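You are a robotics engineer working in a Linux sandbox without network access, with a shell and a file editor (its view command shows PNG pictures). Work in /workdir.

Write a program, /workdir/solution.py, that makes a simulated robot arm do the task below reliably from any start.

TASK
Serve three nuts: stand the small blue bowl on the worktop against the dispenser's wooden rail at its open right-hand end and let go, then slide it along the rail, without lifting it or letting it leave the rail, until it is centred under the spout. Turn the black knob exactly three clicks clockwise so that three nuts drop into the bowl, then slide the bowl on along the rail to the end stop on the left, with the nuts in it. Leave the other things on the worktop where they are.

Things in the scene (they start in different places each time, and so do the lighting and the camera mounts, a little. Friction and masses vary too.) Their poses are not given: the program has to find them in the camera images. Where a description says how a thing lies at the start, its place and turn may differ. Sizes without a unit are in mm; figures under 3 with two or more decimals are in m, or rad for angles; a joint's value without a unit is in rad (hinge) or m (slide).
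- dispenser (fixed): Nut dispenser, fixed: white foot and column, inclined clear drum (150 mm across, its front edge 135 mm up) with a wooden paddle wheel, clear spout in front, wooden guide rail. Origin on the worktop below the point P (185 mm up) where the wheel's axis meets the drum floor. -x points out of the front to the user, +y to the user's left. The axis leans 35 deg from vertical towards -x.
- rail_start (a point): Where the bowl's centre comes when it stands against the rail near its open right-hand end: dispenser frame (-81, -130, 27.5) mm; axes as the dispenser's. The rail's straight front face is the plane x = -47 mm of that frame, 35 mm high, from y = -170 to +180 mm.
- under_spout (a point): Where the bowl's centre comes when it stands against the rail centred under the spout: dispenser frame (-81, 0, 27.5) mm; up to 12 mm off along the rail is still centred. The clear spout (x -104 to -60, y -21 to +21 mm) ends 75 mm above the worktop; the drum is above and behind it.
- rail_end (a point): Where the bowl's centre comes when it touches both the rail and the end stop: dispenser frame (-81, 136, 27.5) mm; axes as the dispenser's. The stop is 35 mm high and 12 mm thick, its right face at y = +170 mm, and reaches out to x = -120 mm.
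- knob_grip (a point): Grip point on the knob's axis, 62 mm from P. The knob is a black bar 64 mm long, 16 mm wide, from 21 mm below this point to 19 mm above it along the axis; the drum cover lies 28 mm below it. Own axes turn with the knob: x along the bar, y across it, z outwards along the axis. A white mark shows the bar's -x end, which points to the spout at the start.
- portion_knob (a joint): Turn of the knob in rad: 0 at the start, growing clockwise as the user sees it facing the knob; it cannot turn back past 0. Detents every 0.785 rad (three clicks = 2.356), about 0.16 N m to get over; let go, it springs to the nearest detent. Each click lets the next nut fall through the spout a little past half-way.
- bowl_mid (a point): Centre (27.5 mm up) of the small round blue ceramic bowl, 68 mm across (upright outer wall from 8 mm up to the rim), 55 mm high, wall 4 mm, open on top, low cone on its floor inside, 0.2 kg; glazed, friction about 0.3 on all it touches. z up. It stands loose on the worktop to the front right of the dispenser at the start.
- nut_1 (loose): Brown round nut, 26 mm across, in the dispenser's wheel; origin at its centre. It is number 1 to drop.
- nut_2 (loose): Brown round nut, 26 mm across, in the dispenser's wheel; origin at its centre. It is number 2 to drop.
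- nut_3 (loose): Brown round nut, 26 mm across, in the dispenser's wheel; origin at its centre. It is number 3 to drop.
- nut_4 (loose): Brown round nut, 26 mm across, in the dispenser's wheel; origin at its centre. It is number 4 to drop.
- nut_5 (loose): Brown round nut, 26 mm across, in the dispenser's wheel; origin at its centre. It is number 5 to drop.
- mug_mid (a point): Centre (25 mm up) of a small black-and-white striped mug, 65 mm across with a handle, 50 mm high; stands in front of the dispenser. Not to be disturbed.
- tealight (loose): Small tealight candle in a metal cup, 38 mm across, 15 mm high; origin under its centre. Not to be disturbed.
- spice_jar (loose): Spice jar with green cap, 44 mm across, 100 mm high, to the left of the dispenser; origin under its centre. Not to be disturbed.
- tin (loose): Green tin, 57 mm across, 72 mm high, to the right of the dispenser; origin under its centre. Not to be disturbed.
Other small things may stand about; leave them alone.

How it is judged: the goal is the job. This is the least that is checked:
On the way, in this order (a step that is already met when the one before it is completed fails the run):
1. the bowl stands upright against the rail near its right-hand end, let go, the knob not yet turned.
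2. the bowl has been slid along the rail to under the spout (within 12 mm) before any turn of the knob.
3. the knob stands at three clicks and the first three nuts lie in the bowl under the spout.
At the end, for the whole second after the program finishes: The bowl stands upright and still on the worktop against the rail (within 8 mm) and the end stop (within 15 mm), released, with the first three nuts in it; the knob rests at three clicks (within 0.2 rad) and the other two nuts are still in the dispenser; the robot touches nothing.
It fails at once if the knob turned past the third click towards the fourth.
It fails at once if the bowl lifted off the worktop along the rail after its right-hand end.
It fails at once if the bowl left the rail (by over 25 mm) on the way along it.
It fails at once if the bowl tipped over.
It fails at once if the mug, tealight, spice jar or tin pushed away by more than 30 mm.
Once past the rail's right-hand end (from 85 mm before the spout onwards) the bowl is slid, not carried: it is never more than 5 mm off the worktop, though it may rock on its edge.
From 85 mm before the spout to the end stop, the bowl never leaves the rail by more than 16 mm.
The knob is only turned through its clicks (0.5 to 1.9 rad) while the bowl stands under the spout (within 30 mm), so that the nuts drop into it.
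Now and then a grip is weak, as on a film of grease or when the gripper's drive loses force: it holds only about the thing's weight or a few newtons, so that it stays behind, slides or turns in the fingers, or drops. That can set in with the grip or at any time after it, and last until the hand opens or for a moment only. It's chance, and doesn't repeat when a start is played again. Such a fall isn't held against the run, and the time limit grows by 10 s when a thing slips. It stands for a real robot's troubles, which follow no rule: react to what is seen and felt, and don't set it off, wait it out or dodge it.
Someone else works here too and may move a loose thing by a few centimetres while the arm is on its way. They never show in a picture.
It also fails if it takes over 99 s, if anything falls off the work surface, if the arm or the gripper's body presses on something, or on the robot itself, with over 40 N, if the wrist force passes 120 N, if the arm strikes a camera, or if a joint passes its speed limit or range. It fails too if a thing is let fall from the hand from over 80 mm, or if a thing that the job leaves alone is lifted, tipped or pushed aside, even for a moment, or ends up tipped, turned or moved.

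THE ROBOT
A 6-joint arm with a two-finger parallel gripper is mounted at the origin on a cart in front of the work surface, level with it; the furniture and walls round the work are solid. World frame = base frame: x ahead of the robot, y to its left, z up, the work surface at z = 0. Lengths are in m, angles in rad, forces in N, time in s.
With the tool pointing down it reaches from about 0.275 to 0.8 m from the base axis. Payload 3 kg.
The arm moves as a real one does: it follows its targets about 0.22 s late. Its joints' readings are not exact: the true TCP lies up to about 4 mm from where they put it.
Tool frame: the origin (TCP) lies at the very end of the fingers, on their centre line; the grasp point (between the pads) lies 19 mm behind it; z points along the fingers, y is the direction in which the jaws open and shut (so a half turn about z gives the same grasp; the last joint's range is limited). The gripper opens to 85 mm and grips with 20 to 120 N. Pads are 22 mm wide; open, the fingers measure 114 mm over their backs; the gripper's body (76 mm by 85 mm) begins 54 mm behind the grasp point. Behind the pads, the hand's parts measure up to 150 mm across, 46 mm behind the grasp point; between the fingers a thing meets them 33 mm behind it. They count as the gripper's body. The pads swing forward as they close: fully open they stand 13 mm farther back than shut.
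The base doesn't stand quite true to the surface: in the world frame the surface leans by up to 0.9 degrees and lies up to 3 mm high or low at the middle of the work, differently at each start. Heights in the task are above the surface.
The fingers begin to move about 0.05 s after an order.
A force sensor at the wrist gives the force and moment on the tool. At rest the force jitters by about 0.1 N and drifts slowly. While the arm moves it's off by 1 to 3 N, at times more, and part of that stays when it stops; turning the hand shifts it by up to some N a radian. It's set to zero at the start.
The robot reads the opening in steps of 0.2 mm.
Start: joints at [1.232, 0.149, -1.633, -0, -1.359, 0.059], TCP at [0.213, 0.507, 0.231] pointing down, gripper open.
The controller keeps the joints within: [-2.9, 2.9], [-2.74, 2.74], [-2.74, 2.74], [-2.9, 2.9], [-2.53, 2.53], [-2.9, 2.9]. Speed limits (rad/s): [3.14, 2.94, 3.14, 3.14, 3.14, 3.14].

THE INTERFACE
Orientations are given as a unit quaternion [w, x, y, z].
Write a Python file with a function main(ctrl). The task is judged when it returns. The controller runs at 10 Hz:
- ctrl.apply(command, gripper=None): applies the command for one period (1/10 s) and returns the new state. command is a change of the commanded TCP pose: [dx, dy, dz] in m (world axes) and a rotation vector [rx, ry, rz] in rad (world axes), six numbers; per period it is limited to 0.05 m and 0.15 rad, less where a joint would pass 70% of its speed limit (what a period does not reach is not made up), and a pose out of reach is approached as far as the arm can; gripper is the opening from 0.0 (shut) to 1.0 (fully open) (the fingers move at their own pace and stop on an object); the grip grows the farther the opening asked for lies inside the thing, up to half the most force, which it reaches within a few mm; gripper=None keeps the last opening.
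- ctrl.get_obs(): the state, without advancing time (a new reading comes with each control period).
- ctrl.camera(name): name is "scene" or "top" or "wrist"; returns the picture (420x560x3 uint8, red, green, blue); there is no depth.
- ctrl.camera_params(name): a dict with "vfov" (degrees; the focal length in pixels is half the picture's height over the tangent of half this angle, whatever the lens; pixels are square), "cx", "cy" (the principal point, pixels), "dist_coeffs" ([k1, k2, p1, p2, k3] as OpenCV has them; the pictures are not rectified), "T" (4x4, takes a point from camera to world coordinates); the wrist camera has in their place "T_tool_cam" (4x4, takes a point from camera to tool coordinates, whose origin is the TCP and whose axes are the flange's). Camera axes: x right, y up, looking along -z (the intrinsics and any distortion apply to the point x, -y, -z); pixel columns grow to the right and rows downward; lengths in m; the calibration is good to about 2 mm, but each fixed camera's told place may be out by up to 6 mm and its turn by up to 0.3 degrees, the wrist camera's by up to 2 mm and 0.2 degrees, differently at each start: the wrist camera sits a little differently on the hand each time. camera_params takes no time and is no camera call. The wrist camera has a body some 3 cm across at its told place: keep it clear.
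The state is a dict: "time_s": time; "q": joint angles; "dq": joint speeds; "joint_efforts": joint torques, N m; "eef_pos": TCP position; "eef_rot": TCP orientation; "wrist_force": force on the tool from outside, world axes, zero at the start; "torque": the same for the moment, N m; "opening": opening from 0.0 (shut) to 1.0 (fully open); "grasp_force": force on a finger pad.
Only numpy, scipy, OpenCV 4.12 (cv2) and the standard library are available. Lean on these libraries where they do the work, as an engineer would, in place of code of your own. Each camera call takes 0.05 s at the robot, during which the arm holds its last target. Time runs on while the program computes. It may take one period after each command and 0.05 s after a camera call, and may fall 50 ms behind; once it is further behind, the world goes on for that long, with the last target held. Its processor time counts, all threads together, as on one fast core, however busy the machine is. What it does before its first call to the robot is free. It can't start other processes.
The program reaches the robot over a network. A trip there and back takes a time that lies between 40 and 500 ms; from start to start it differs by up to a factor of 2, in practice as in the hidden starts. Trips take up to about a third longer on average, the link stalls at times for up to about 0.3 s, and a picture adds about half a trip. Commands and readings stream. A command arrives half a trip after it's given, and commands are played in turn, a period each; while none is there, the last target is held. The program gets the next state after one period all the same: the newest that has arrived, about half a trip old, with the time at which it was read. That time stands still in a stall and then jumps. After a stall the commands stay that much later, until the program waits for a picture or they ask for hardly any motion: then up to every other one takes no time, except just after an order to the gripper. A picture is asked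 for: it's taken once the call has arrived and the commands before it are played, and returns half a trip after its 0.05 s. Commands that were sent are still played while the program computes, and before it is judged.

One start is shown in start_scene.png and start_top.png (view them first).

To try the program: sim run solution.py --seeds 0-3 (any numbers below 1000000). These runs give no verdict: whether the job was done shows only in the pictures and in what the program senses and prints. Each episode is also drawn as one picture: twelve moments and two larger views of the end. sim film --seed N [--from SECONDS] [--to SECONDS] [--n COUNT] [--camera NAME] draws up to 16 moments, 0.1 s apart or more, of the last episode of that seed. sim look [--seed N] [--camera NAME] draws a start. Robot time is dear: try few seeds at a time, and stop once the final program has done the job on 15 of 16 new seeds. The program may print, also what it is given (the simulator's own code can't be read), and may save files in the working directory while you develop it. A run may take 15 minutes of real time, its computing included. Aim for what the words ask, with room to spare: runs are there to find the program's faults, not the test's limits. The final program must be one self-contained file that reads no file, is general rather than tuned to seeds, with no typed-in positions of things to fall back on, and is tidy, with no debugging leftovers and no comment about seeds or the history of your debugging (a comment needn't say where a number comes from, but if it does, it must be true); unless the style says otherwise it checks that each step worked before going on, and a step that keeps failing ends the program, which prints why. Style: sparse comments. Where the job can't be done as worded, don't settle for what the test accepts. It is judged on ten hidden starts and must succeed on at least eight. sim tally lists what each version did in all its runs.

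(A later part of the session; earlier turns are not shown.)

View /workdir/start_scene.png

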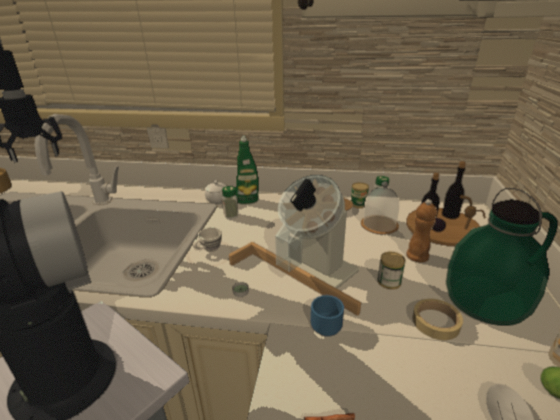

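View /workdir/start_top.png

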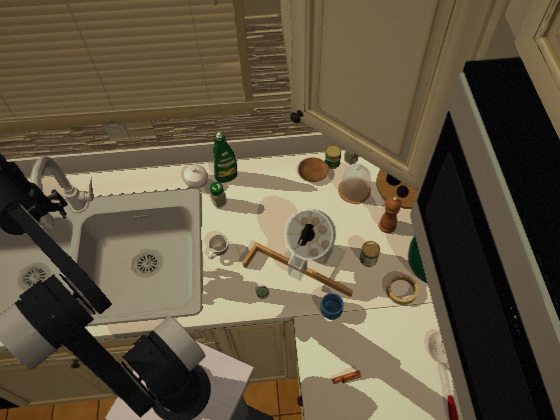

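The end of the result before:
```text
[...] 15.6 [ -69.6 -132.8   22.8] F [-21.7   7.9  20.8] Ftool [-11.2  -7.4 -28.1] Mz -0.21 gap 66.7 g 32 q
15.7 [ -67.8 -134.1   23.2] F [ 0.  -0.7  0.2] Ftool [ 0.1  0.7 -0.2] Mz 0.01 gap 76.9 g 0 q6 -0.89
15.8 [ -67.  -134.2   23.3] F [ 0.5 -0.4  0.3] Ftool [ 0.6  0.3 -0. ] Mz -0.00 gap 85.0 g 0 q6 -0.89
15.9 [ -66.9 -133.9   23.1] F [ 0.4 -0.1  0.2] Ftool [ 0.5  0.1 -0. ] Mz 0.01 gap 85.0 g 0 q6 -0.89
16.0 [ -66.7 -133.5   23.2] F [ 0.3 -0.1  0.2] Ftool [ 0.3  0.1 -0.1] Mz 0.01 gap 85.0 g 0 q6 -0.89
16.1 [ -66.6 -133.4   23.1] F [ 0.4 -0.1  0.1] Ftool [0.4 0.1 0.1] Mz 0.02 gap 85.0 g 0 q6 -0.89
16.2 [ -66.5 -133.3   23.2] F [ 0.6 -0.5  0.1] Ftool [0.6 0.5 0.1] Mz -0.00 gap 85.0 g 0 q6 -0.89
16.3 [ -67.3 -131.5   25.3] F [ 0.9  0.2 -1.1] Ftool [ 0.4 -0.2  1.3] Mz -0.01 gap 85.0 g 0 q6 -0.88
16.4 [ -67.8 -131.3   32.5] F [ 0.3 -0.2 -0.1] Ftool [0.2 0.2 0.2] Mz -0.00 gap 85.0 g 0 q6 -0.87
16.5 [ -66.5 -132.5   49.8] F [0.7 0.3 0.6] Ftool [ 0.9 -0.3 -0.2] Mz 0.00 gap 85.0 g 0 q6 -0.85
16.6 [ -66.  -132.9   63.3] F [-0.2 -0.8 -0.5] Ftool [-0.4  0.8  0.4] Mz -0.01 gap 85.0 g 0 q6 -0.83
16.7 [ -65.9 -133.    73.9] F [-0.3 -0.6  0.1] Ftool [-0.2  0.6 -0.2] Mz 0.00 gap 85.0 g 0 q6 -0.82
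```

```bash
cd /workdir; sim run solution.py --seeds 3000-3003 | grep -v drawn; sim tally | tail -1
```

```text
seed 3000: ran (61.73 s, 0.28 s of it while the program computed)
  peaks (forces smoothed over 0.04 s; joint_speed as a share of its limit): {'wrist_N': 36.76, 'joint_speed': 0.42}; upsets: ['bowl was moved 17 mm at 6.5 s']
  printed:
      5.7 s  dispenser found (99% of its outline fits)
     18.4 s  bowl let go at the rail: 0.4 mm off the rail, -132.4 mm along it
     29.0 s  bowl under the spout: 0.8 mm off the rail, 0.4 mm along it
     43.0 s  knob at 3 clicks
     60.4 s  bowl at the end stop with 3 nuts in view: 0.5 mm off the rail, 135.9 mm along it
seed 3001: ran (61.89 s, 0.17 s of it while the program computed)
  peaks (forces smoothed over 0.04 s; joint_speed as a share of its limit): {'wrist_N': 23.92, 'joint_speed': 0.45}
  printed:
      5.5 s  dispenser found (100% of its outline fits)
     18.1 s  bowl let go at the rail: 0.8 mm off the rail, -132.1 mm along it
     28.7 s  bowl under the spout: 1.1 mm off the rail, 0.3 mm along it
     42.9 s  knob at 3 clicks
     60.5 s  bowl at the end stop with 3 nuts in view: 0.5 mm off the rail, 135.5 mm along it
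seed 3002: ran (65.73 s, 0.39 s of it while the program computed)
  peaks (forces smoothed over 0.04 s; joint_speed as a share of its limit): {'wrist_N': 33.52, 'joint_speed': 0.41}
  printed:
      6.0 s  dispenser found (100% of its outline fits)
     20.4 s  bowl let go at the rail: 0.0 mm off the rail, -132.7 mm along it
     31.2 s  bowl under the spout: -0.5 mm off the rail, 0.3 mm along it
     46.5 s  knob at 3 clicks
     64.3 s  bowl at the end stop with 3 nuts in view: -0.7 mm off the rail, 135.5 mm along it
seed 3003: ran (60.7 s, 0.41 s of it while the program computed)
  peaks (forces smoothed over 0.04 s; joint_speed as a share of its limit): {'wrist_N': 34.62, 'joint_speed': 0.44}
  printed:
      5.5 s  dispenser found (99% of its outline fits)
     17.2 s  bowl let go at the rail: 1.0 mm off the rail, -131.9 mm along it
     27.7 s  bowl under the spout: 0.9 mm off the rail, 0.0 mm along it
     41.8 s  knob at 3 clicks
     59.3 s  bowl at the end stop with 3 nuts in view: -0.9 mm off the rail, 135.5 mm along it
4 run
version 18, solution.py as it stands: 4 runs, on seeds 3000-3003; peak wrist force 37 N, highest fall 94 mm, largest shift of a thing to be left alone 0 mm
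```

```bash
cd /workdir; sim run solution.py --seeds 3004-3009 | grep -v drawn; sim tally | tail -1
```

```text
seed 3004: ran (62.02 s, 0.75 s of it while the program computed)
  peaks (forces smoothed over 0.04 s; joint_speed as a share of its limit): {'wrist_N': 23.81, 'joint_speed': 0.48}
  printed:
      5.7 s  dispenser found (100% of its outline fits)
     17.4 s  bowl let go at the rail: 0.8 mm off the rail, -131.2 mm along it
     28.1 s  bowl under the spout: 0.9 mm off the rail, 0.2 mm along it
     42.7 s  knob at 3 clicks
     60.6 s  bowl at the end stop with 3 nuts in view: -0.3 mm off the rail, 135.3 mm along it
seed 3005: ran (64.33 s, 0.67 s of it while the program computed)
  peaks (forces smoothed over 0.04 s; joint_speed as a share of its limit): {'wrist_N': 32.92, 'joint_speed': 0.42}; upsets: ['bowl was moved 35 mm at 7.1 s']
  printed:
      6.0 s  dispenser found (100% of its outline fits)
     19.6 s  bowl let go at the rail: 0.6 mm off the rail, -132.9 mm along it
     30.4 s  bowl under the spout: 0.1 mm off the rail, 0.2 mm along it
     44.8 s  knob at 3 clicks
     62.9 s  bowl at the end stop with 3 nuts in view: -0.9 mm off the rail, 135.2 mm along it
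seed 3006: ran (62.11 s, 0.81 s of it while the program computed)
  peaks (forces smoothed over 0.04 s; joint_speed as a share of its limit): {'wrist_N': 29.77, 'joint_speed': 0.48}; upsets: ['bowl was moved 27 mm at 6.4 s']
  printed:
      5.4 s  dispenser found (100% of its outline fits)
     18.2 s  bowl let go at the rail: 0.6 mm off the rail, -132.0 mm along it
     28.9 s  bowl under the spout: 0.9 mm off the rail, 0.4 mm along it
     43.2 s  knob at 3 clicks
     60.7 s  bowl at the end stop with 3 nuts in view: 0.7 mm off the rail, 136.3 mm along it
seed 3007: ran (61.9 s, 1.02 s of it while the program computed)
  peaks (forces smoothed over 0.04 s; joint_speed as a share of its limit): {'wrist_N': 36.98, 'joint_speed': 0.45}; upsets: ['bowl was moved 22 mm at 6.6 s']
  printed:
      5.5 s  dispenser found (95% of its outline fits)
     17.7 s  bowl let go at the rail: 1.3 mm off the rail, -131.6 mm along it
     28.6 s  bowl under the spout: 0.9 mm off the rail, 0.3 mm along it
     42.8 s  knob at 3 clicks
     60.5 s  bowl at the end stop with 3 nuts in view: -0.9 mm off the rail, 135.3 mm along it
seed 3008: ran (62.92 s, 0.98 s of it while the program computed)
  peaks (forces smoothed over 0.04 s; joint_speed as a share of its limit): {'wrist_N': 36.71, 'joint_speed': 0.47}; upsets: ['bowl was moved 26 mm at 6.6 s']
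  printed:
      5.6 s  dispenser found (89% of its outline fits)
     18.8 s  bowl let go at the rail: 0.2 mm off the rail, -131.7 mm along it
     29.5 s  bowl under the spout: 0.4 mm off the rail, 0.4 mm along it
     43.8 s  knob at 3 clicks
     61.5 s  bowl at the end stop with 3 nuts in view: -0.0 mm off the rail, 135.3 mm along it
seed 3009: ran (61.75 s, 0.48 s of it while the program computed)
  peaks (forces smoothed over 0.04 s; joint_speed as a share of its limit): {'wrist_N': 20.51, 'joint_speed': 0.5}; upsets: ['bowl was moved 21 mm at 6.5 s']
  printed:
      5.7 s  dispenser found (100% of its outline fits)
     18.1 s  bowl let go at the rail: 0.9 mm off the rail, -131.5 mm along it
     28.6 s  bowl under the spout: 0.9 mm off the rail, 0.2 mm along it
     42.8 s  knob at 3 clicks
     60.4 s  bowl at the end stop with 3 nuts in view: -0.1 mm off the rail, 135.1 mm along it
6 run
version 18, solution.py as it stands: 10 runs, on seeds 3000-3009; peak wrist force 37 N, highest fall 98 mm, largest shift of a thing to be left alone 0 mm
```

```bash
cd /workdir; sim run solution.py --seeds 3010-3015 | grep -v drawn; sim tally | tail -1; python3 - <<'E'
import cv2,glob,numpy as np
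I=[]
for s in range(3000,3016):
    g=cv2.imread(glob.glob(f'pics/film_*_{s}.png')[0])[675:,:600]; g=cv2.resize(g,(480,360)); cv2.putText(g,str(s),(5,50),0,.8,(0,0,255),2); I.append(g)
cv2.imwrite('z.png',np.vstack([np.hstack(I[i:i+4]) for i in range(0,16,4)]))
E
```

View /workdir/z.png

```text
seed 3010: ran (63.38 s, 0.92 s of it while the program computed)
  peaks (forces smoothed over 0.04 s; joint_speed as a share of its limit): {'wrist_N': 30.53, 'joint_speed': 0.47}; upsets: ['bowl was moved 18 mm at 6.6 s']
  printed:
      5.8 s  dispenser found (100% of its outline fits)
     18.6 s  bowl let go at the rail: 1.0 mm off the rail, -132.3 mm along it
     29.6 s  bowl under the spout: 0.7 mm off the rail, 0.3 mm along it
     44.0 s  knob at 3 clicks
     62.0 s  bowl at the end stop with 3 nuts in view: -0.8 mm off the rail, 135.2 mm along it
seed 3011: ran (62.06 s, 0.82 s of it while the program computed)
  peaks (forces smoothed over 0.04 s; joint_speed as a share of its limit): {'wrist_N': 26.99, 'joint_speed': 0.48}; upsets: ['bowl was moved 27 mm at 6.1 s']
  printed:
      5.3 s  dispenser found (100% of its outline fits)
     18.2 s  bowl let go at the rail: 0.9 mm off the rail, -130.3 mm along it
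     28.9 s  bowl under the spout: 1.0 mm off the rail, 0.1 mm along it
     43.0 s  knob at 3 clicks
     60.6 s  bowl at the end stop with 3 nuts in view: 0.1 mm off the rail, 135.6 mm along it
seed 3012: ran (61.33 s, 0.99 s of it while the program computed)
  peaks (forces smoothed over 0.04 s; joint_speed as a share of its limit): {'wrist_N': 31.33, 'joint_speed': 0.46}
  printed:
      5.6 s  dispenser found (97% of its outline fits)
     17.1 s  bowl let go at the rail: 0.1 mm off the rail, -131.2 mm along it
     27.9 s  bowl under the spout: -0.5 mm off the rail, 0.3 mm along it
     42.2 s  knob at 3 clicks
     59.9 s  bowl at the end stop with 3 nuts in view: -0.6 mm off the rail, 135.3 mm along it
seed 3013: ran (62.07 s, 0.91 s of it while the program computed)
  peaks (forces smoothed over 0.04 s; joint_speed as a share of its limit): {'wrist_N': 33.36, 'joint_speed': 0.46}
  printed:
      5.7 s  dispenser found (99% of its outline fits)
     17.9 s  bowl let go at the rail: 0.0 mm off the rail, -131.1 mm along it
     28.8 s  bowl under the spout: 0.3 mm off the rail, 0.3 mm along it
     43.0 s  knob at 3 clicks
     60.7 s  bowl at the end stop with 3 nuts in view: -0.2 mm off the rail, 135.2 mm along it
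seed 3014: ran (62.21 s, 0.82 s of it while the program computed)
  peaks (forces smoothed over 0.04 s; joint_speed as a share of its limit): {'wrist_N': 32.93, 'joint_speed': 0.41}; upsets: ['bowl was moved 22 mm at 6.4 s']
  printed:
      5.6 s  dispenser found (97% of its outline fits)
     18.1 s  bowl let go at the rail: -0.4 mm off the rail, -131.1 mm along it
     28.8 s  bowl under the spout: -0.7 mm off the rail, 0.3 mm along it
     43.1 s  knob at 3 clicks
     60.8 s  bowl at the end stop with 3 nuts in view: -0.7 mm off the rail, 135.3 mm along it
seed 3015: ran (62.14 s, 0.93 s of it while the program computed)
  peaks (forces smoothed over 0.04 s; joint_speed as a share of its limit): {'wrist_N': 35.99, 'joint_speed': 0.44}; upsets: ['bowl was moved 17 mm at 4.7 s']
  printed:
      5.6 s  dispenser found (100% of its outline fits)
     18.0 s  bowl let go at the rail: -0.4 mm off the rail, -131.8 mm along it
     28.9 s  bowl under the spout: -0.1 mm off the rail, 0.5 mm along it
     43.2 s  knob at 3 clicks
     60.7 s  bowl at the end stop with 3 nuts in view: -0.3 mm off the rail, 135.5 mm along it
6 run
version 18, solution.py as it stands: 16 runs, on seeds 3000-3015; peak wrist force 37 N, highest fall 98 mm, largest shift of a thing to be left alone 0 mm
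```

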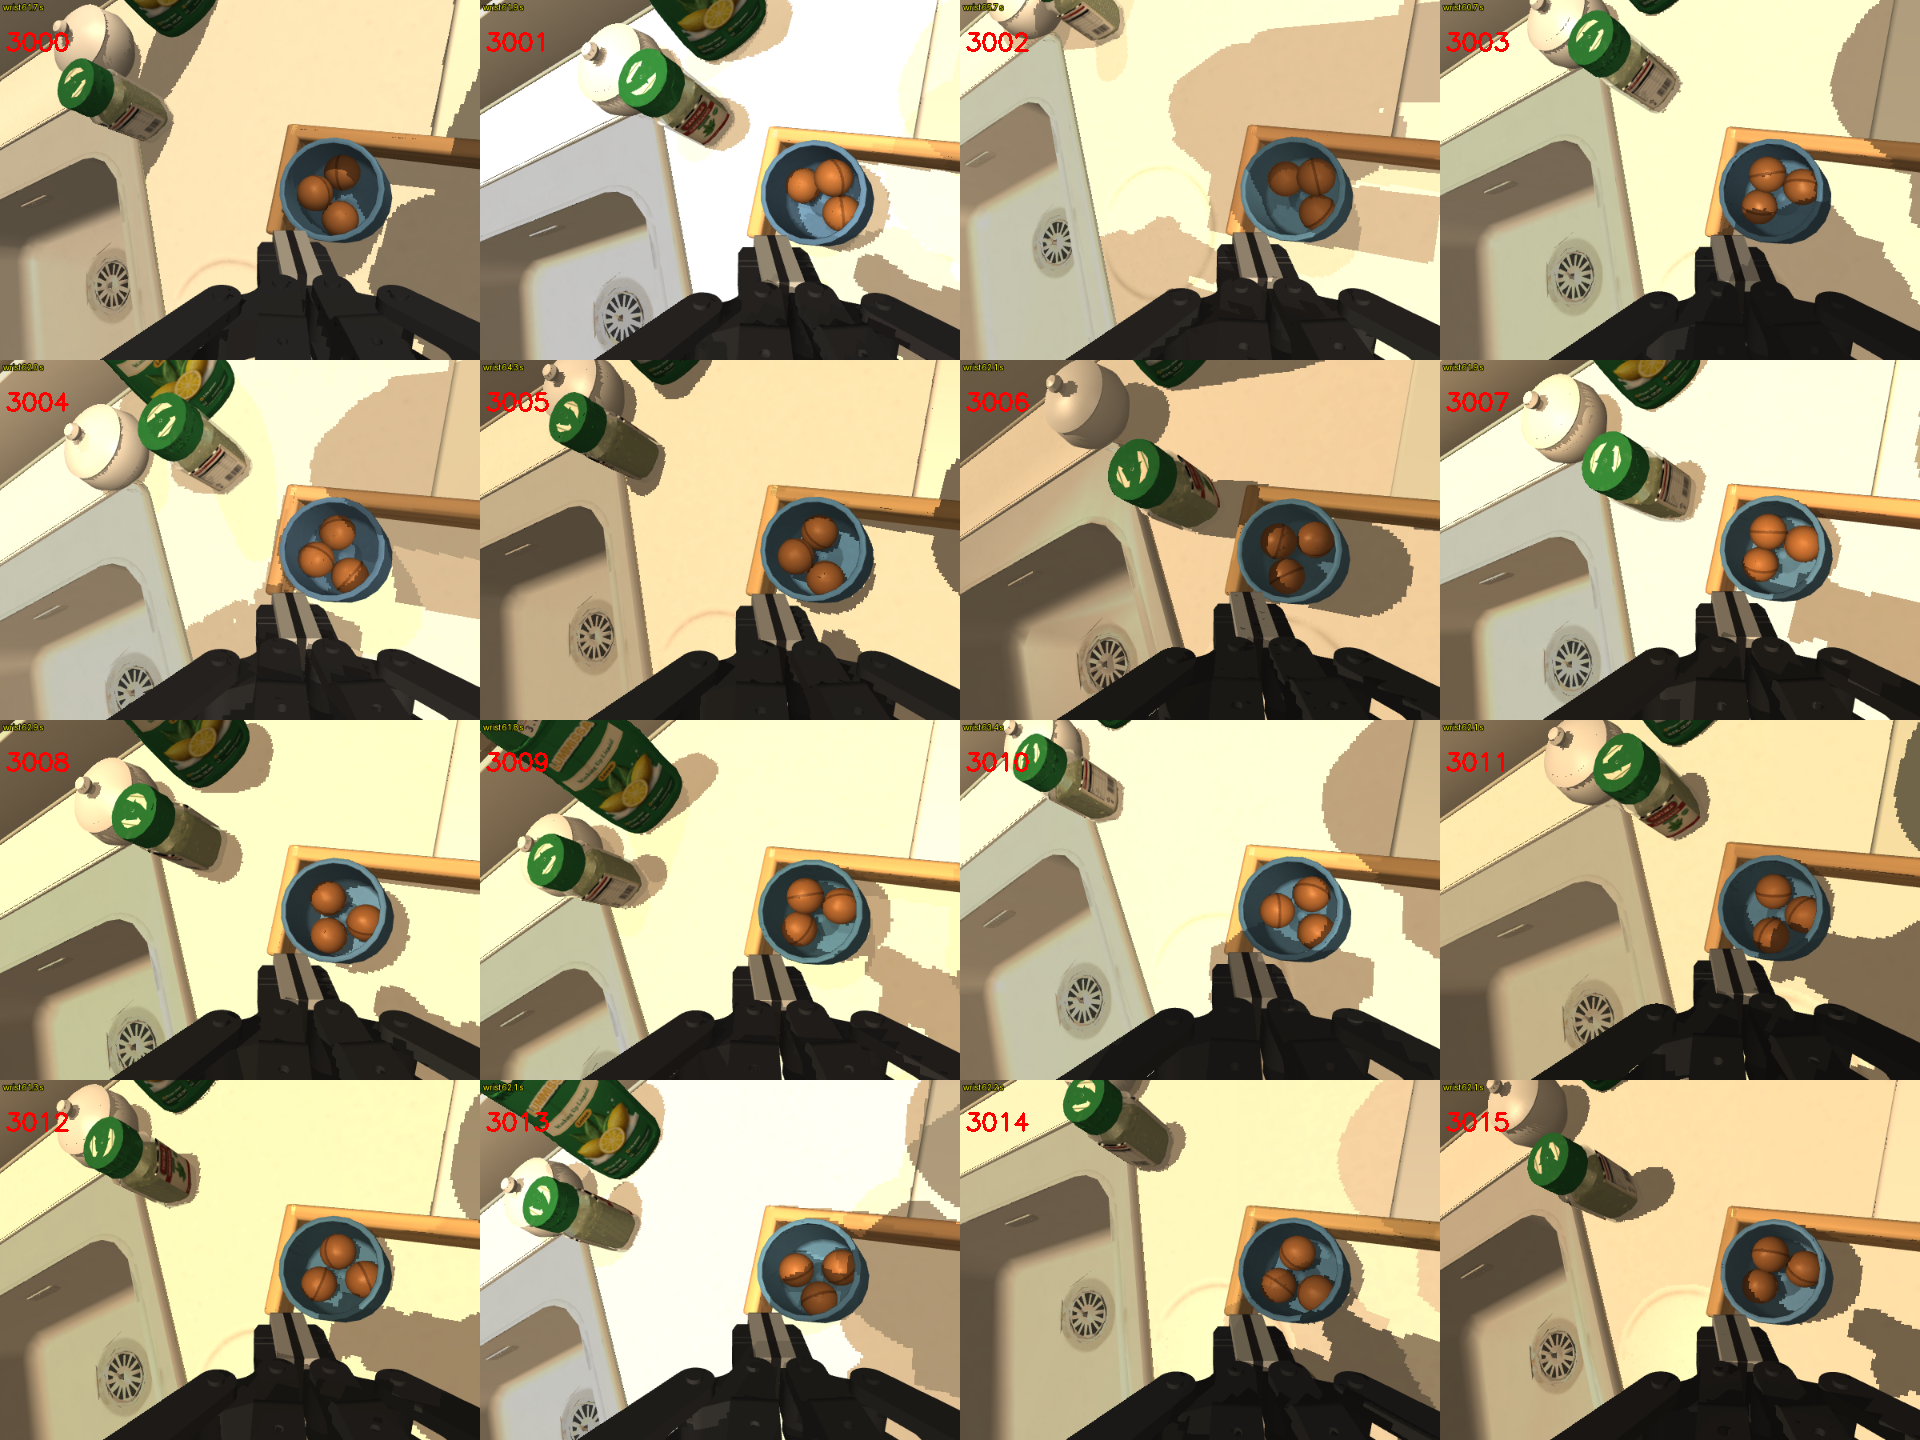

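```bash
cd /workdir; sed -n '300,700p' solution.py; grep -n -i "seed\|pickle\|open(" solution.py; awk 'length>120' solution.py; sim tally | tail -12
```

```text

    def hold(self, seconds, gap=None):
        for _ in range(round(seconds / PERIOD)):
            self.step(np.zeros(6), gap)

    def move(self, goal, speed=0.2, turn_rate=0.75, gap=None, limit=25.0, unless=None):
        """Go straight to the goal at the given mean speeds; False if `unless` cut the move short."""
        d = change(self.target, goal)
        length, angle = np.linalg.norm(d[:3]), np.linalg.norm(d[3:])
        n = int(max(length / speed, angle / turn_rate, 2.5 * np.sqrt(length), 0.2) / PERIOD) + 1
        before, trail = self.obs['wrist_force'], []
        for share in np.diff(1 - np.cos(np.linspace(0, np.pi, n + 1))) / 2:
            self.step(d * share, gap)
            trail.append(d * share)
            force = np.linalg.norm(self.obs['wrist_force'] - before)
            if force > limit:
                for delta in trail[:-9:-1]:
                    self.step(-delta)
                raise Bump(f'the hand met {force:.0f} N on its way')
            if unless and unless():
                return False
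        return True

    def arrive(self, direction):
        """Wait for sticking joints to catch up along a direction, or for the hand to bear on something there."""
        for _ in range(20):
            lag = (self.target[:3, 3] - self.obs['eef_pos']) @ direction
            if lag < MM or self.obs['wrist_force'] @ direction < -10:
                break
            self.hold(PERIOD)

    def grip(self, width):
        """Close firmly on a thing of the given width; False if the grip is no good."""
        shut = width - 8 * MM
        for _ in range(22):
            before = self.obs['grasp_force']
            self.hold(PERIOD, shut)
            if min(before, self.obs['grasp_force']) > 45:
                return abs(self.gap - width) < 5 * MM
            if self.gap < shut + MM:
                break
        return False

    def ease(self, force):
        """Relax a firm grip to about the given force, without falling below it."""
        order = self.gap
        for _ in range(3):
            felt = self.obs['grasp_force']
            if felt < force + 10:
                return
            order += (felt - force) / GRIP_STIFFNESS
            for _ in range(12):
                self.hold(PERIOD, order)
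                if self.obs['grasp_force'] < felt - 2:
                    break
            self.hold(0.2)

    @contextmanager
    def yielding(self):
        """Within this block the target gives way to forces on the hand."""
        self.unloaded = self.obs['wrist_force']
        try:
            yield
        finally:
            self.unloaded = None

    def snap(self):
        """A wrist picture taken at rest on the target, with the tool's pose."""
        self.hold(0.5)
        for attempt in range(6):
            image = self.ctrl.camera('wrist')
            self.obs = self.ctrl.get_obs()
            off = change(self.measured(), self.target)
            if np.linalg.norm(off[:3]) < 2.5 * MM and np.linalg.norm(off[3:]) < 0.012:
                return image, self.measured()
            if attempt >= 2 and np.abs(self.obs['dq']).max() < 0.01:
                goal, self.target = self.target, self.measured()
                self.move(goal, speed=0.1, turn_rate=0.4)
            self.hold(0.5)
        raise Failure('the arm does not reach its target')

    def calibrate(self, images):
        """Correct the camera's place on the hand by where the open fingers show in its pictures."""
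        pads, backs, links = finger_shapes(1.0)
        targets = [(View(image, self.lens, self.mount), pads, 'dark', backs + links) for image in images]
        shift, share = fit(np.eye(4), [3 * MM] * 3 + [0] * 3, targets, (12, 6, 4))
        if share > 0.5 and np.linalg.norm(shift[:3, 3]) < 6 * MM:
            self.mount = np.linalg.inv(shift) @ self.mount

    def view(self, image, tool):
        view = View(image, self.lens, tool @ self.mount)
        for parts in finger_shapes(self.obs['opening']):
            for part in parts:
                view.paint(view.hidden, carry(tool, part))
        return view

    def look(self):
        return self.view(*self.snap())


class Job:
    """The steps of the job; `frame` is the dispenser's pose and `bowl` the bowl's (x, y) in it."""

    def __init__(self, ctrl):
        self.ctrl, self.arm = ctrl, Arm(ctrl)
        self.frame = self.bowl = self.last_view = None

    def report(self, text):
        print(f'{self.arm.obs["time_s"]:5.1f} s  {text}')

    def report_bowl(self, where):
        self.report(f'bowl {where}: {(LANE_X - self.bowl[0]) / MM:.1f} mm off the rail, '
                    f'{self.bowl[1] / MM:.1f} mm along it')

    def at(self, hand, x, y, z):
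        return self.frame @ pose((x, y, z)) @ hand

    def in_frame(self, T, point=(0, 0, 0)):
        return carry(np.linalg.inv(self.frame) @ T, point)

    def rail_target(self, view):
        blockers = [DRUM, SPOUT, BOWL + np.r_[self.bowl, 0]]
        return view, RAIL, 'brown', [carry(self.frame, b) for b in blockers]

    def survey(self):
        """Find the dispenser and the bowl from above, then measure the dispenser from two sides."""
        params = self.ctrl.camera_params('top')
        top = View(self.ctrl.camera('top'), params, np.array(params['T']))
        self.frame = spot_dispenser(top)
        self.bowl = spot_bowl(top, self.frame)
        if self.bowl is None:
            raise Failure('the bowl is not to be seen')
        shots = []
        for y in (0.06, -0.10):
            self.arm.move(self.at(SURVEY, -0.14, y, 0.275))
            shots.append(self.arm.snap())
        self.arm.calibrate([image for image, _ in shots])
        views = [self.arm.view(*shot) for shot in shots]
        rail = [self.rail_target(view) for view in views]
        knob = [(view, [carry(KNOB, BAR), carry(KNOB, HUB)], 'dark', []) for view in views]
        self.frame, _ = fit(self.frame, [0.02, 0.02, 0.003, 0, 0, 0.05], rail, (30, 12, 5))
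        self.frame, share = fit(self.frame, [0.01, 0.01, 0.003, 0.008, 0.008, 0.02], rail + knob, (14, 8, 4))
        if share < 0.55:
            raise Failure(f'the dispenser could not be measured ({share:.0%} of its outline fits)')
        self.report(f'dispenser found ({share:.0%} of its outline fits)')
        if blocked := thing_in_lane(views, self.frame, self.bowl):
            raise Failure(f'the {blocked[0]} stands {blocked[1] / MM:.0f} mm into the bowl\'s way along the rail '
                          'and is not to be moved')

    def see_bowl(self, at_rail=False):
        """Measure the bowl with the wrist camera; at the rail, measure the rail in the same picture."""
        view = self.last_view = self.arm.look()
        rough = spot_bowl(view, self.frame)
        guesses = [self.bowl] if rough is None else [rough, self.bowl]
        T, share = max((fit(self.frame @ pose((*guess, 0)), [0.02, 0.02, 0, 0, 0, 0], [(view, [BOWL], 'blue', [])],
                            (30, 12, 5, 4)) for guess in guesses), key=lambda result: result[1])
        if share < 0.45:
            self.bowl = guesses[0]
            return False
        self.bowl = self.in_frame(T)[:2]
        if at_rail:
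            frame, share = fit(self.frame, [2 * MM, 2 * MM, MM, 0, 0, 0], [self.rail_target(view)], (10, 4))
            if share > 0.6:
                self.frame = frame
                self.bowl = self.in_frame(T)[:2]
        return True

    def check_on_rail(self):
        if not any(self.see_bowl(at_rail=True) for _ in range(2)):
            raise Failure('the bowl is not to be seen upright at the rail')
        if abs(self.bowl[0] - LANE_X) > 0.012:
            raise Failure('the bowl has left the rail')

    def nuts_in(self, view):
        return count_nuts(view, self.frame @ pose((*self.bowl, 0)))

    def over(self, xy, z):
        """Tool pose that has the pads on either side of a bowl at xy, their middle at height z."""
        away_from_spout = pose(angles=np.radians(np.interp(xy[1], (-0.135, -0.095), (-3, 20))))
        return self.at(away_from_spout @ GRASP, *xy, z) @ pose((0, 0, PADS_BEHIND_TCP))

    def between_pads(self, tool):
        return self.in_frame(tool, (0, 0, -PADS_BEHIND_TCP))

    def hover_over_bowl(self):
        """Follow the bowl until the open hand is right above it."""
        height = HOVER_Z
        for _ in range(5):
            expected = self.bowl
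            self.arm.move(self.over(expected, height), turn_rate=0.4, gap=STROKE)
            seen = self.see_bowl()
            if seen and height == HOVER_Z and np.linalg.norm(self.bowl - expected) < 0.015:
                return
            height = HOVER_Z if seen else 0.22
        raise Failure('the bowl was not found standing upright')

    def carry_to_rail(self):
        """Bring the bowl to the rail and set it down, held lightly at the end so that it can give."""
        arm = self.arm

        def slipping():
            return arm.obs['grasp_force'] < 10

        def empty():
            return arm.gap < 2 * BOWL_RADIUS - 5 * MM

        x, y = self.bowl
        arm.move(self.over((x, y), HOVER_Z - 0.005))
        arm.move(self.over((x, y), GRASP_Z), speed=0.04, limit=12)
        arm.hold(0.4)
        if not arm.grip(2 * BOWL_RADIUS):
            self.report('no good grip on the bowl')
            return
        held_x, _, down = self.between_pads(arm.measured())
        low = down + 2.5 * MM
        up = low if y > -0.095 and x > -0.14 else down + 0.02  # no lifting along the rail
        short, home = LANE_X - 0.008, LANE_X + held_x - x + 2 * MM
        round_rail_end = [((short, y), up, 0.1)] if x > short else []
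        way = [((x, y), up, 0.05), *round_rail_end, ((short, START_Y), up, 0.1)]
        held = all(arm.move(self.over(xy, z), speed, limit=60, unless=slipping) for xy, z, speed in way)
        arm.hold(0.3)
        here = self.between_pads(arm.target)[:2]
        if empty() or not arm.move(self.over(here, low), speed=0.022, limit=60, unless=empty):
            self.report('the bowl slipped out of the fingers')
            return
        if held:
            arm.ease(22)
            here = (home, START_Y)
            arm.move(self.over(here, low), speed=0.012, limit=60)
            arm.arrive(self.frame[:3, 0])
        else:
            self.report('the grip on the bowl went weak')
        arm.move(self.over(here, down - 0.5 * MM), limit=60)
        arm.arrive(-self.frame[:3, 2])

    def stand_at_rail(self):
        arm = self.arm
        for _ in range(4):
            self.hover_over_bowl()
            try:
                self.carry_to_rail()
            except Bump as bump:
                self.report(bump)
            arm.hold(0.4, STROKE)
            self.bowl = self.between_pads(arm.target)[:2]
            arm.move(self.over(self.bowl, HOVER_Z + 0.01), speed=0.1, limit=60)
            if self.see_bowl(at_rail=True) and np.all(np.abs(self.bowl - (LANE_X, START_Y)) < (0.003, 0.015)):
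                self.report_bowl('let go at the rail')
                return
            self.report('the bowl is not at the rail yet')
        raise Failure('the bowl could not be stood against the rail')

    def behind(self, y, clear=False):
        """Tool pose whose shut fingertips touch a bowl standing against the rail at y, or are clear above there."""
        tip = np.array([PUSH_X, y - PUSH_BEHIND, PUSH_Z])
        return self.at(PUSH, *(tip + clear * np.array([-0.02, -0.011, 0.049])))

    def line_up(self):
        self.arm.move(self.behind(self.bowl[1] - 0.014, clear=True), turn_rate=0.27, gap=0.0)
        self.check_on_rail()

    def slide_to(self, goal, beyond=0.0):
        """Push the bowl along the rail, the last part by what the camera shows to be left."""
        arm = self.arm
        arm.move(self.behind(self.bowl[1] - 0.014, clear=True))
        arm.move(self.behind(self.bowl[1] - 0.014), speed=0.06, limit=20)
        aim, left = goal - 0.008, goal - self.bowl[1]
        for _ in range(4):
            try:
                arm.move(self.behind(aim), speed=0.045 if left > 0.025 else 0.012, limit=20)
            except Bump as bump:
                self.report(bump)
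            reached = self.in_frame(arm.target)[1] + PUSH_BEHIND
            self.bowl = np.array([LANE_X, reached])
            self.check_on_rail()
            left = goal - self.bowl[1]
            if left < 2.5 * MM:
                break
            aim = reached + left + beyond
        arm.move(self.behind(reached - 0.008), speed=0.05)
        arm.move(self.behind(reached - 0.008, clear=True), speed=0.1)
        if abs(left) > 7 * MM:
            raise Failure(f'the bowl stands {abs(left) / MM:.0f} mm from where it should')

    def see_knob(self, knob):
        """The knob's frame at zero turn, measured afresh, and the number of clicks it stands at."""
        for _ in range(2):
            view = self.arm.look()
            fits = [fit(knob @ pose(angles=-k * CLICK), [3 * MM, 3 * MM, MM, 0, 0, 0.03],
                        [(view, [BAR, HUB], 'dark', [])], (14, 6, 4)) for k in range(CLICKS + 1)]
            clicks = int(np.argmax([share for _, share in fits]))
            T, share = fits[clicks]
            if share > 0.55:
                return knob @ pose(carry(np.linalg.inv(knob), T[:3, 3])), clicks
        raise Failure('the knob is not to be seen at a click')

    def turn_knob(self):
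        arm = self.arm
        knob, flip = self.frame @ KNOB, 0.0

        def on_knob(clicks, out):
            return knob @ pose((0, 0, out), 'z', flip - clicks * CLICK) @ DOWN

        def slipping():
            return arm.gap > BAR_WIDTH + 3.5 * MM

        def click_from(clicks):
            if not arm.grip(BAR_WIDTH):
                self.report('no good grip on the knob')
                return
            arm.ease(30)
            for click in range(clicks + 1, CLICKS + 1):
                goal = on_knob(click, KNOB_HOLD)
                goal[:3, 3] = arm.target[:3, 3]
                if not arm.move(goal, turn_rate=0.55, limit=60, unless=slipping):
                    self.report('the knob is slipping in the fingers')
                    return
                arm.hold(0.4)

        arm.move(self.at(PUSH, -0.15, -0.06, 0.2))
        arm.move(self.at(PUSH, -0.13, -0.03, 0.285), gap=STROKE)
        arm.move(on_knob(0, KNOB_CLEAR), turn_rate=0.35)
        knob, clicks = self.see_knob(knob)
        if arm.obs['q'][5] + CLICKS * CLICK > LAST_JOINT_LIMIT:
            for flip in (np.pi / 2, np.pi):
                arm.move(on_knob(0, KNOB_CLEAR), turn_rate=0.9)
            knob, clicks = self.see_knob(knob)
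        for _ in range(4):
            try:
                arm.move(on_knob(clicks, KNOB_CLEAR), gap=0.04)
                arm.move(on_knob(clicks, KNOB_HOLD), speed=0.06, limit=20)
                arm.hold(0.5)
                with arm.yielding():
                    click_from(clicks)
            except Bump as bump:
                self.report(bump)
            arm.hold(0.5, STROKE)
            arm.move(arm.target @ pose((0, 0, KNOB_HOLD - KNOB_CLEAR)), speed=0.1, limit=60)
            knob, clicks = self.see_knob(knob)
            self.report(f'knob at {clicks} clicks')
            if clicks == CLICKS:
                break
        else:
            raise Failure('the knob could not be turned three clicks')
        arm.move(self.at(PEEK, -0.15, -0.03, 0.28), turn_rate=0.65)

    def check_nuts(self):
        """Count the nuts through the spout, and again from the side on the way to the next push."""
        self.arm.move(self.at(PEEK, -0.17, -0.025, 0.18), gap=0.0)
        nuts = self.nuts_in(self.arm.look())
        self.line_up()
        nuts = max(nuts, self.nuts_in(self.last_view))
        if nuts < CLICKS:
            raise Failure(f'only {nuts} of the nuts are in the bowl')

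    def run(self):
        self.survey()
        self.stand_at_rail()
        self.line_up()
        self.slide_to(SPOUT_Y)
        self.report_bowl('under the spout')
        self.turn_knob()
        self.check_nuts()
        self.slide_to(END_Y, beyond=0.5 * MM)
        self.arm.move(self.at(PEEK, -0.12, 0.125, 0.135), turn_rate=0.22)
        self.check_on_rail()
        self.report_bowl(f'at the end stop with {self.nuts_in(self.last_view)} nuts in view')


def main(ctrl):
    try:
        Job(ctrl).run()
    except Failure as failure:
        print(f'Stopped: {failure}.')
version 7, dev.py: 4 runs, on seeds 6,20,25,40; peak wrist force 35 N, highest fall 91 mm, largest shift of a thing to be left alone 0 mm
version 8, dev.py: 1 runs, on seeds 6; peak wrist force 22 N, highest fall 101 mm, largest shift of a thing to be left alone 0 mm
version 9, dev.py: 2 runs, on seeds 20,25; peak wrist force 32 N, highest fall 93 mm, largest shift of a thing to be left alone 0 mm
version 10, dev.py: 1 runs, on seeds 13; peak wrist force 31 N, highest fall 12 mm, largest shift of a thing to be left alone 0 mm
version 11, dev.py: 1 runs, on seeds 40; peak wrist force 48 N, highest fall 91 mm, largest shift of a thing to be left alone 0 mm
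version 12, solution.py: 4 runs, on seeds 1000-1003; peak wrist force 50 N, highest fall 97 mm, largest shift of a thing to be left alone 0 mm
version 13, dev.py: 1 runs, on seeds 1000; peak wrist force 48 N, highest fall 0 mm, largest shift of a thing to be left alone 0 mm
version 14, dev.py: 1 runs, on seeds 1000; peak wrist force 36 N, highest fall 83 mm, largest shift of a thing to be left alone 0 mm
version 15, solution.py: 4 runs, on seeds 2000-2003; peak wrist force 38 N, highest fall 96 mm, largest shift of a thing to be left alone 0 mm
version 16, dev.py: 1 runs, on seeds 2000; peak wrist force 38 N, highest fall 0 mm, largest shift of a thing to be left alone 0 mm
version 17, dev.py: 1 runs, on seeds 2000; peak wrist force 40 N, highest fall 92 mm, largest shift of a thing to be left alone 0 mm
version 18, solution.py as it stands: 16 runs, on seeds 3000-3015; peak wrist force 37 N, highest fall 98 mm, largest shift of a thing to be left alone 0 mm
```

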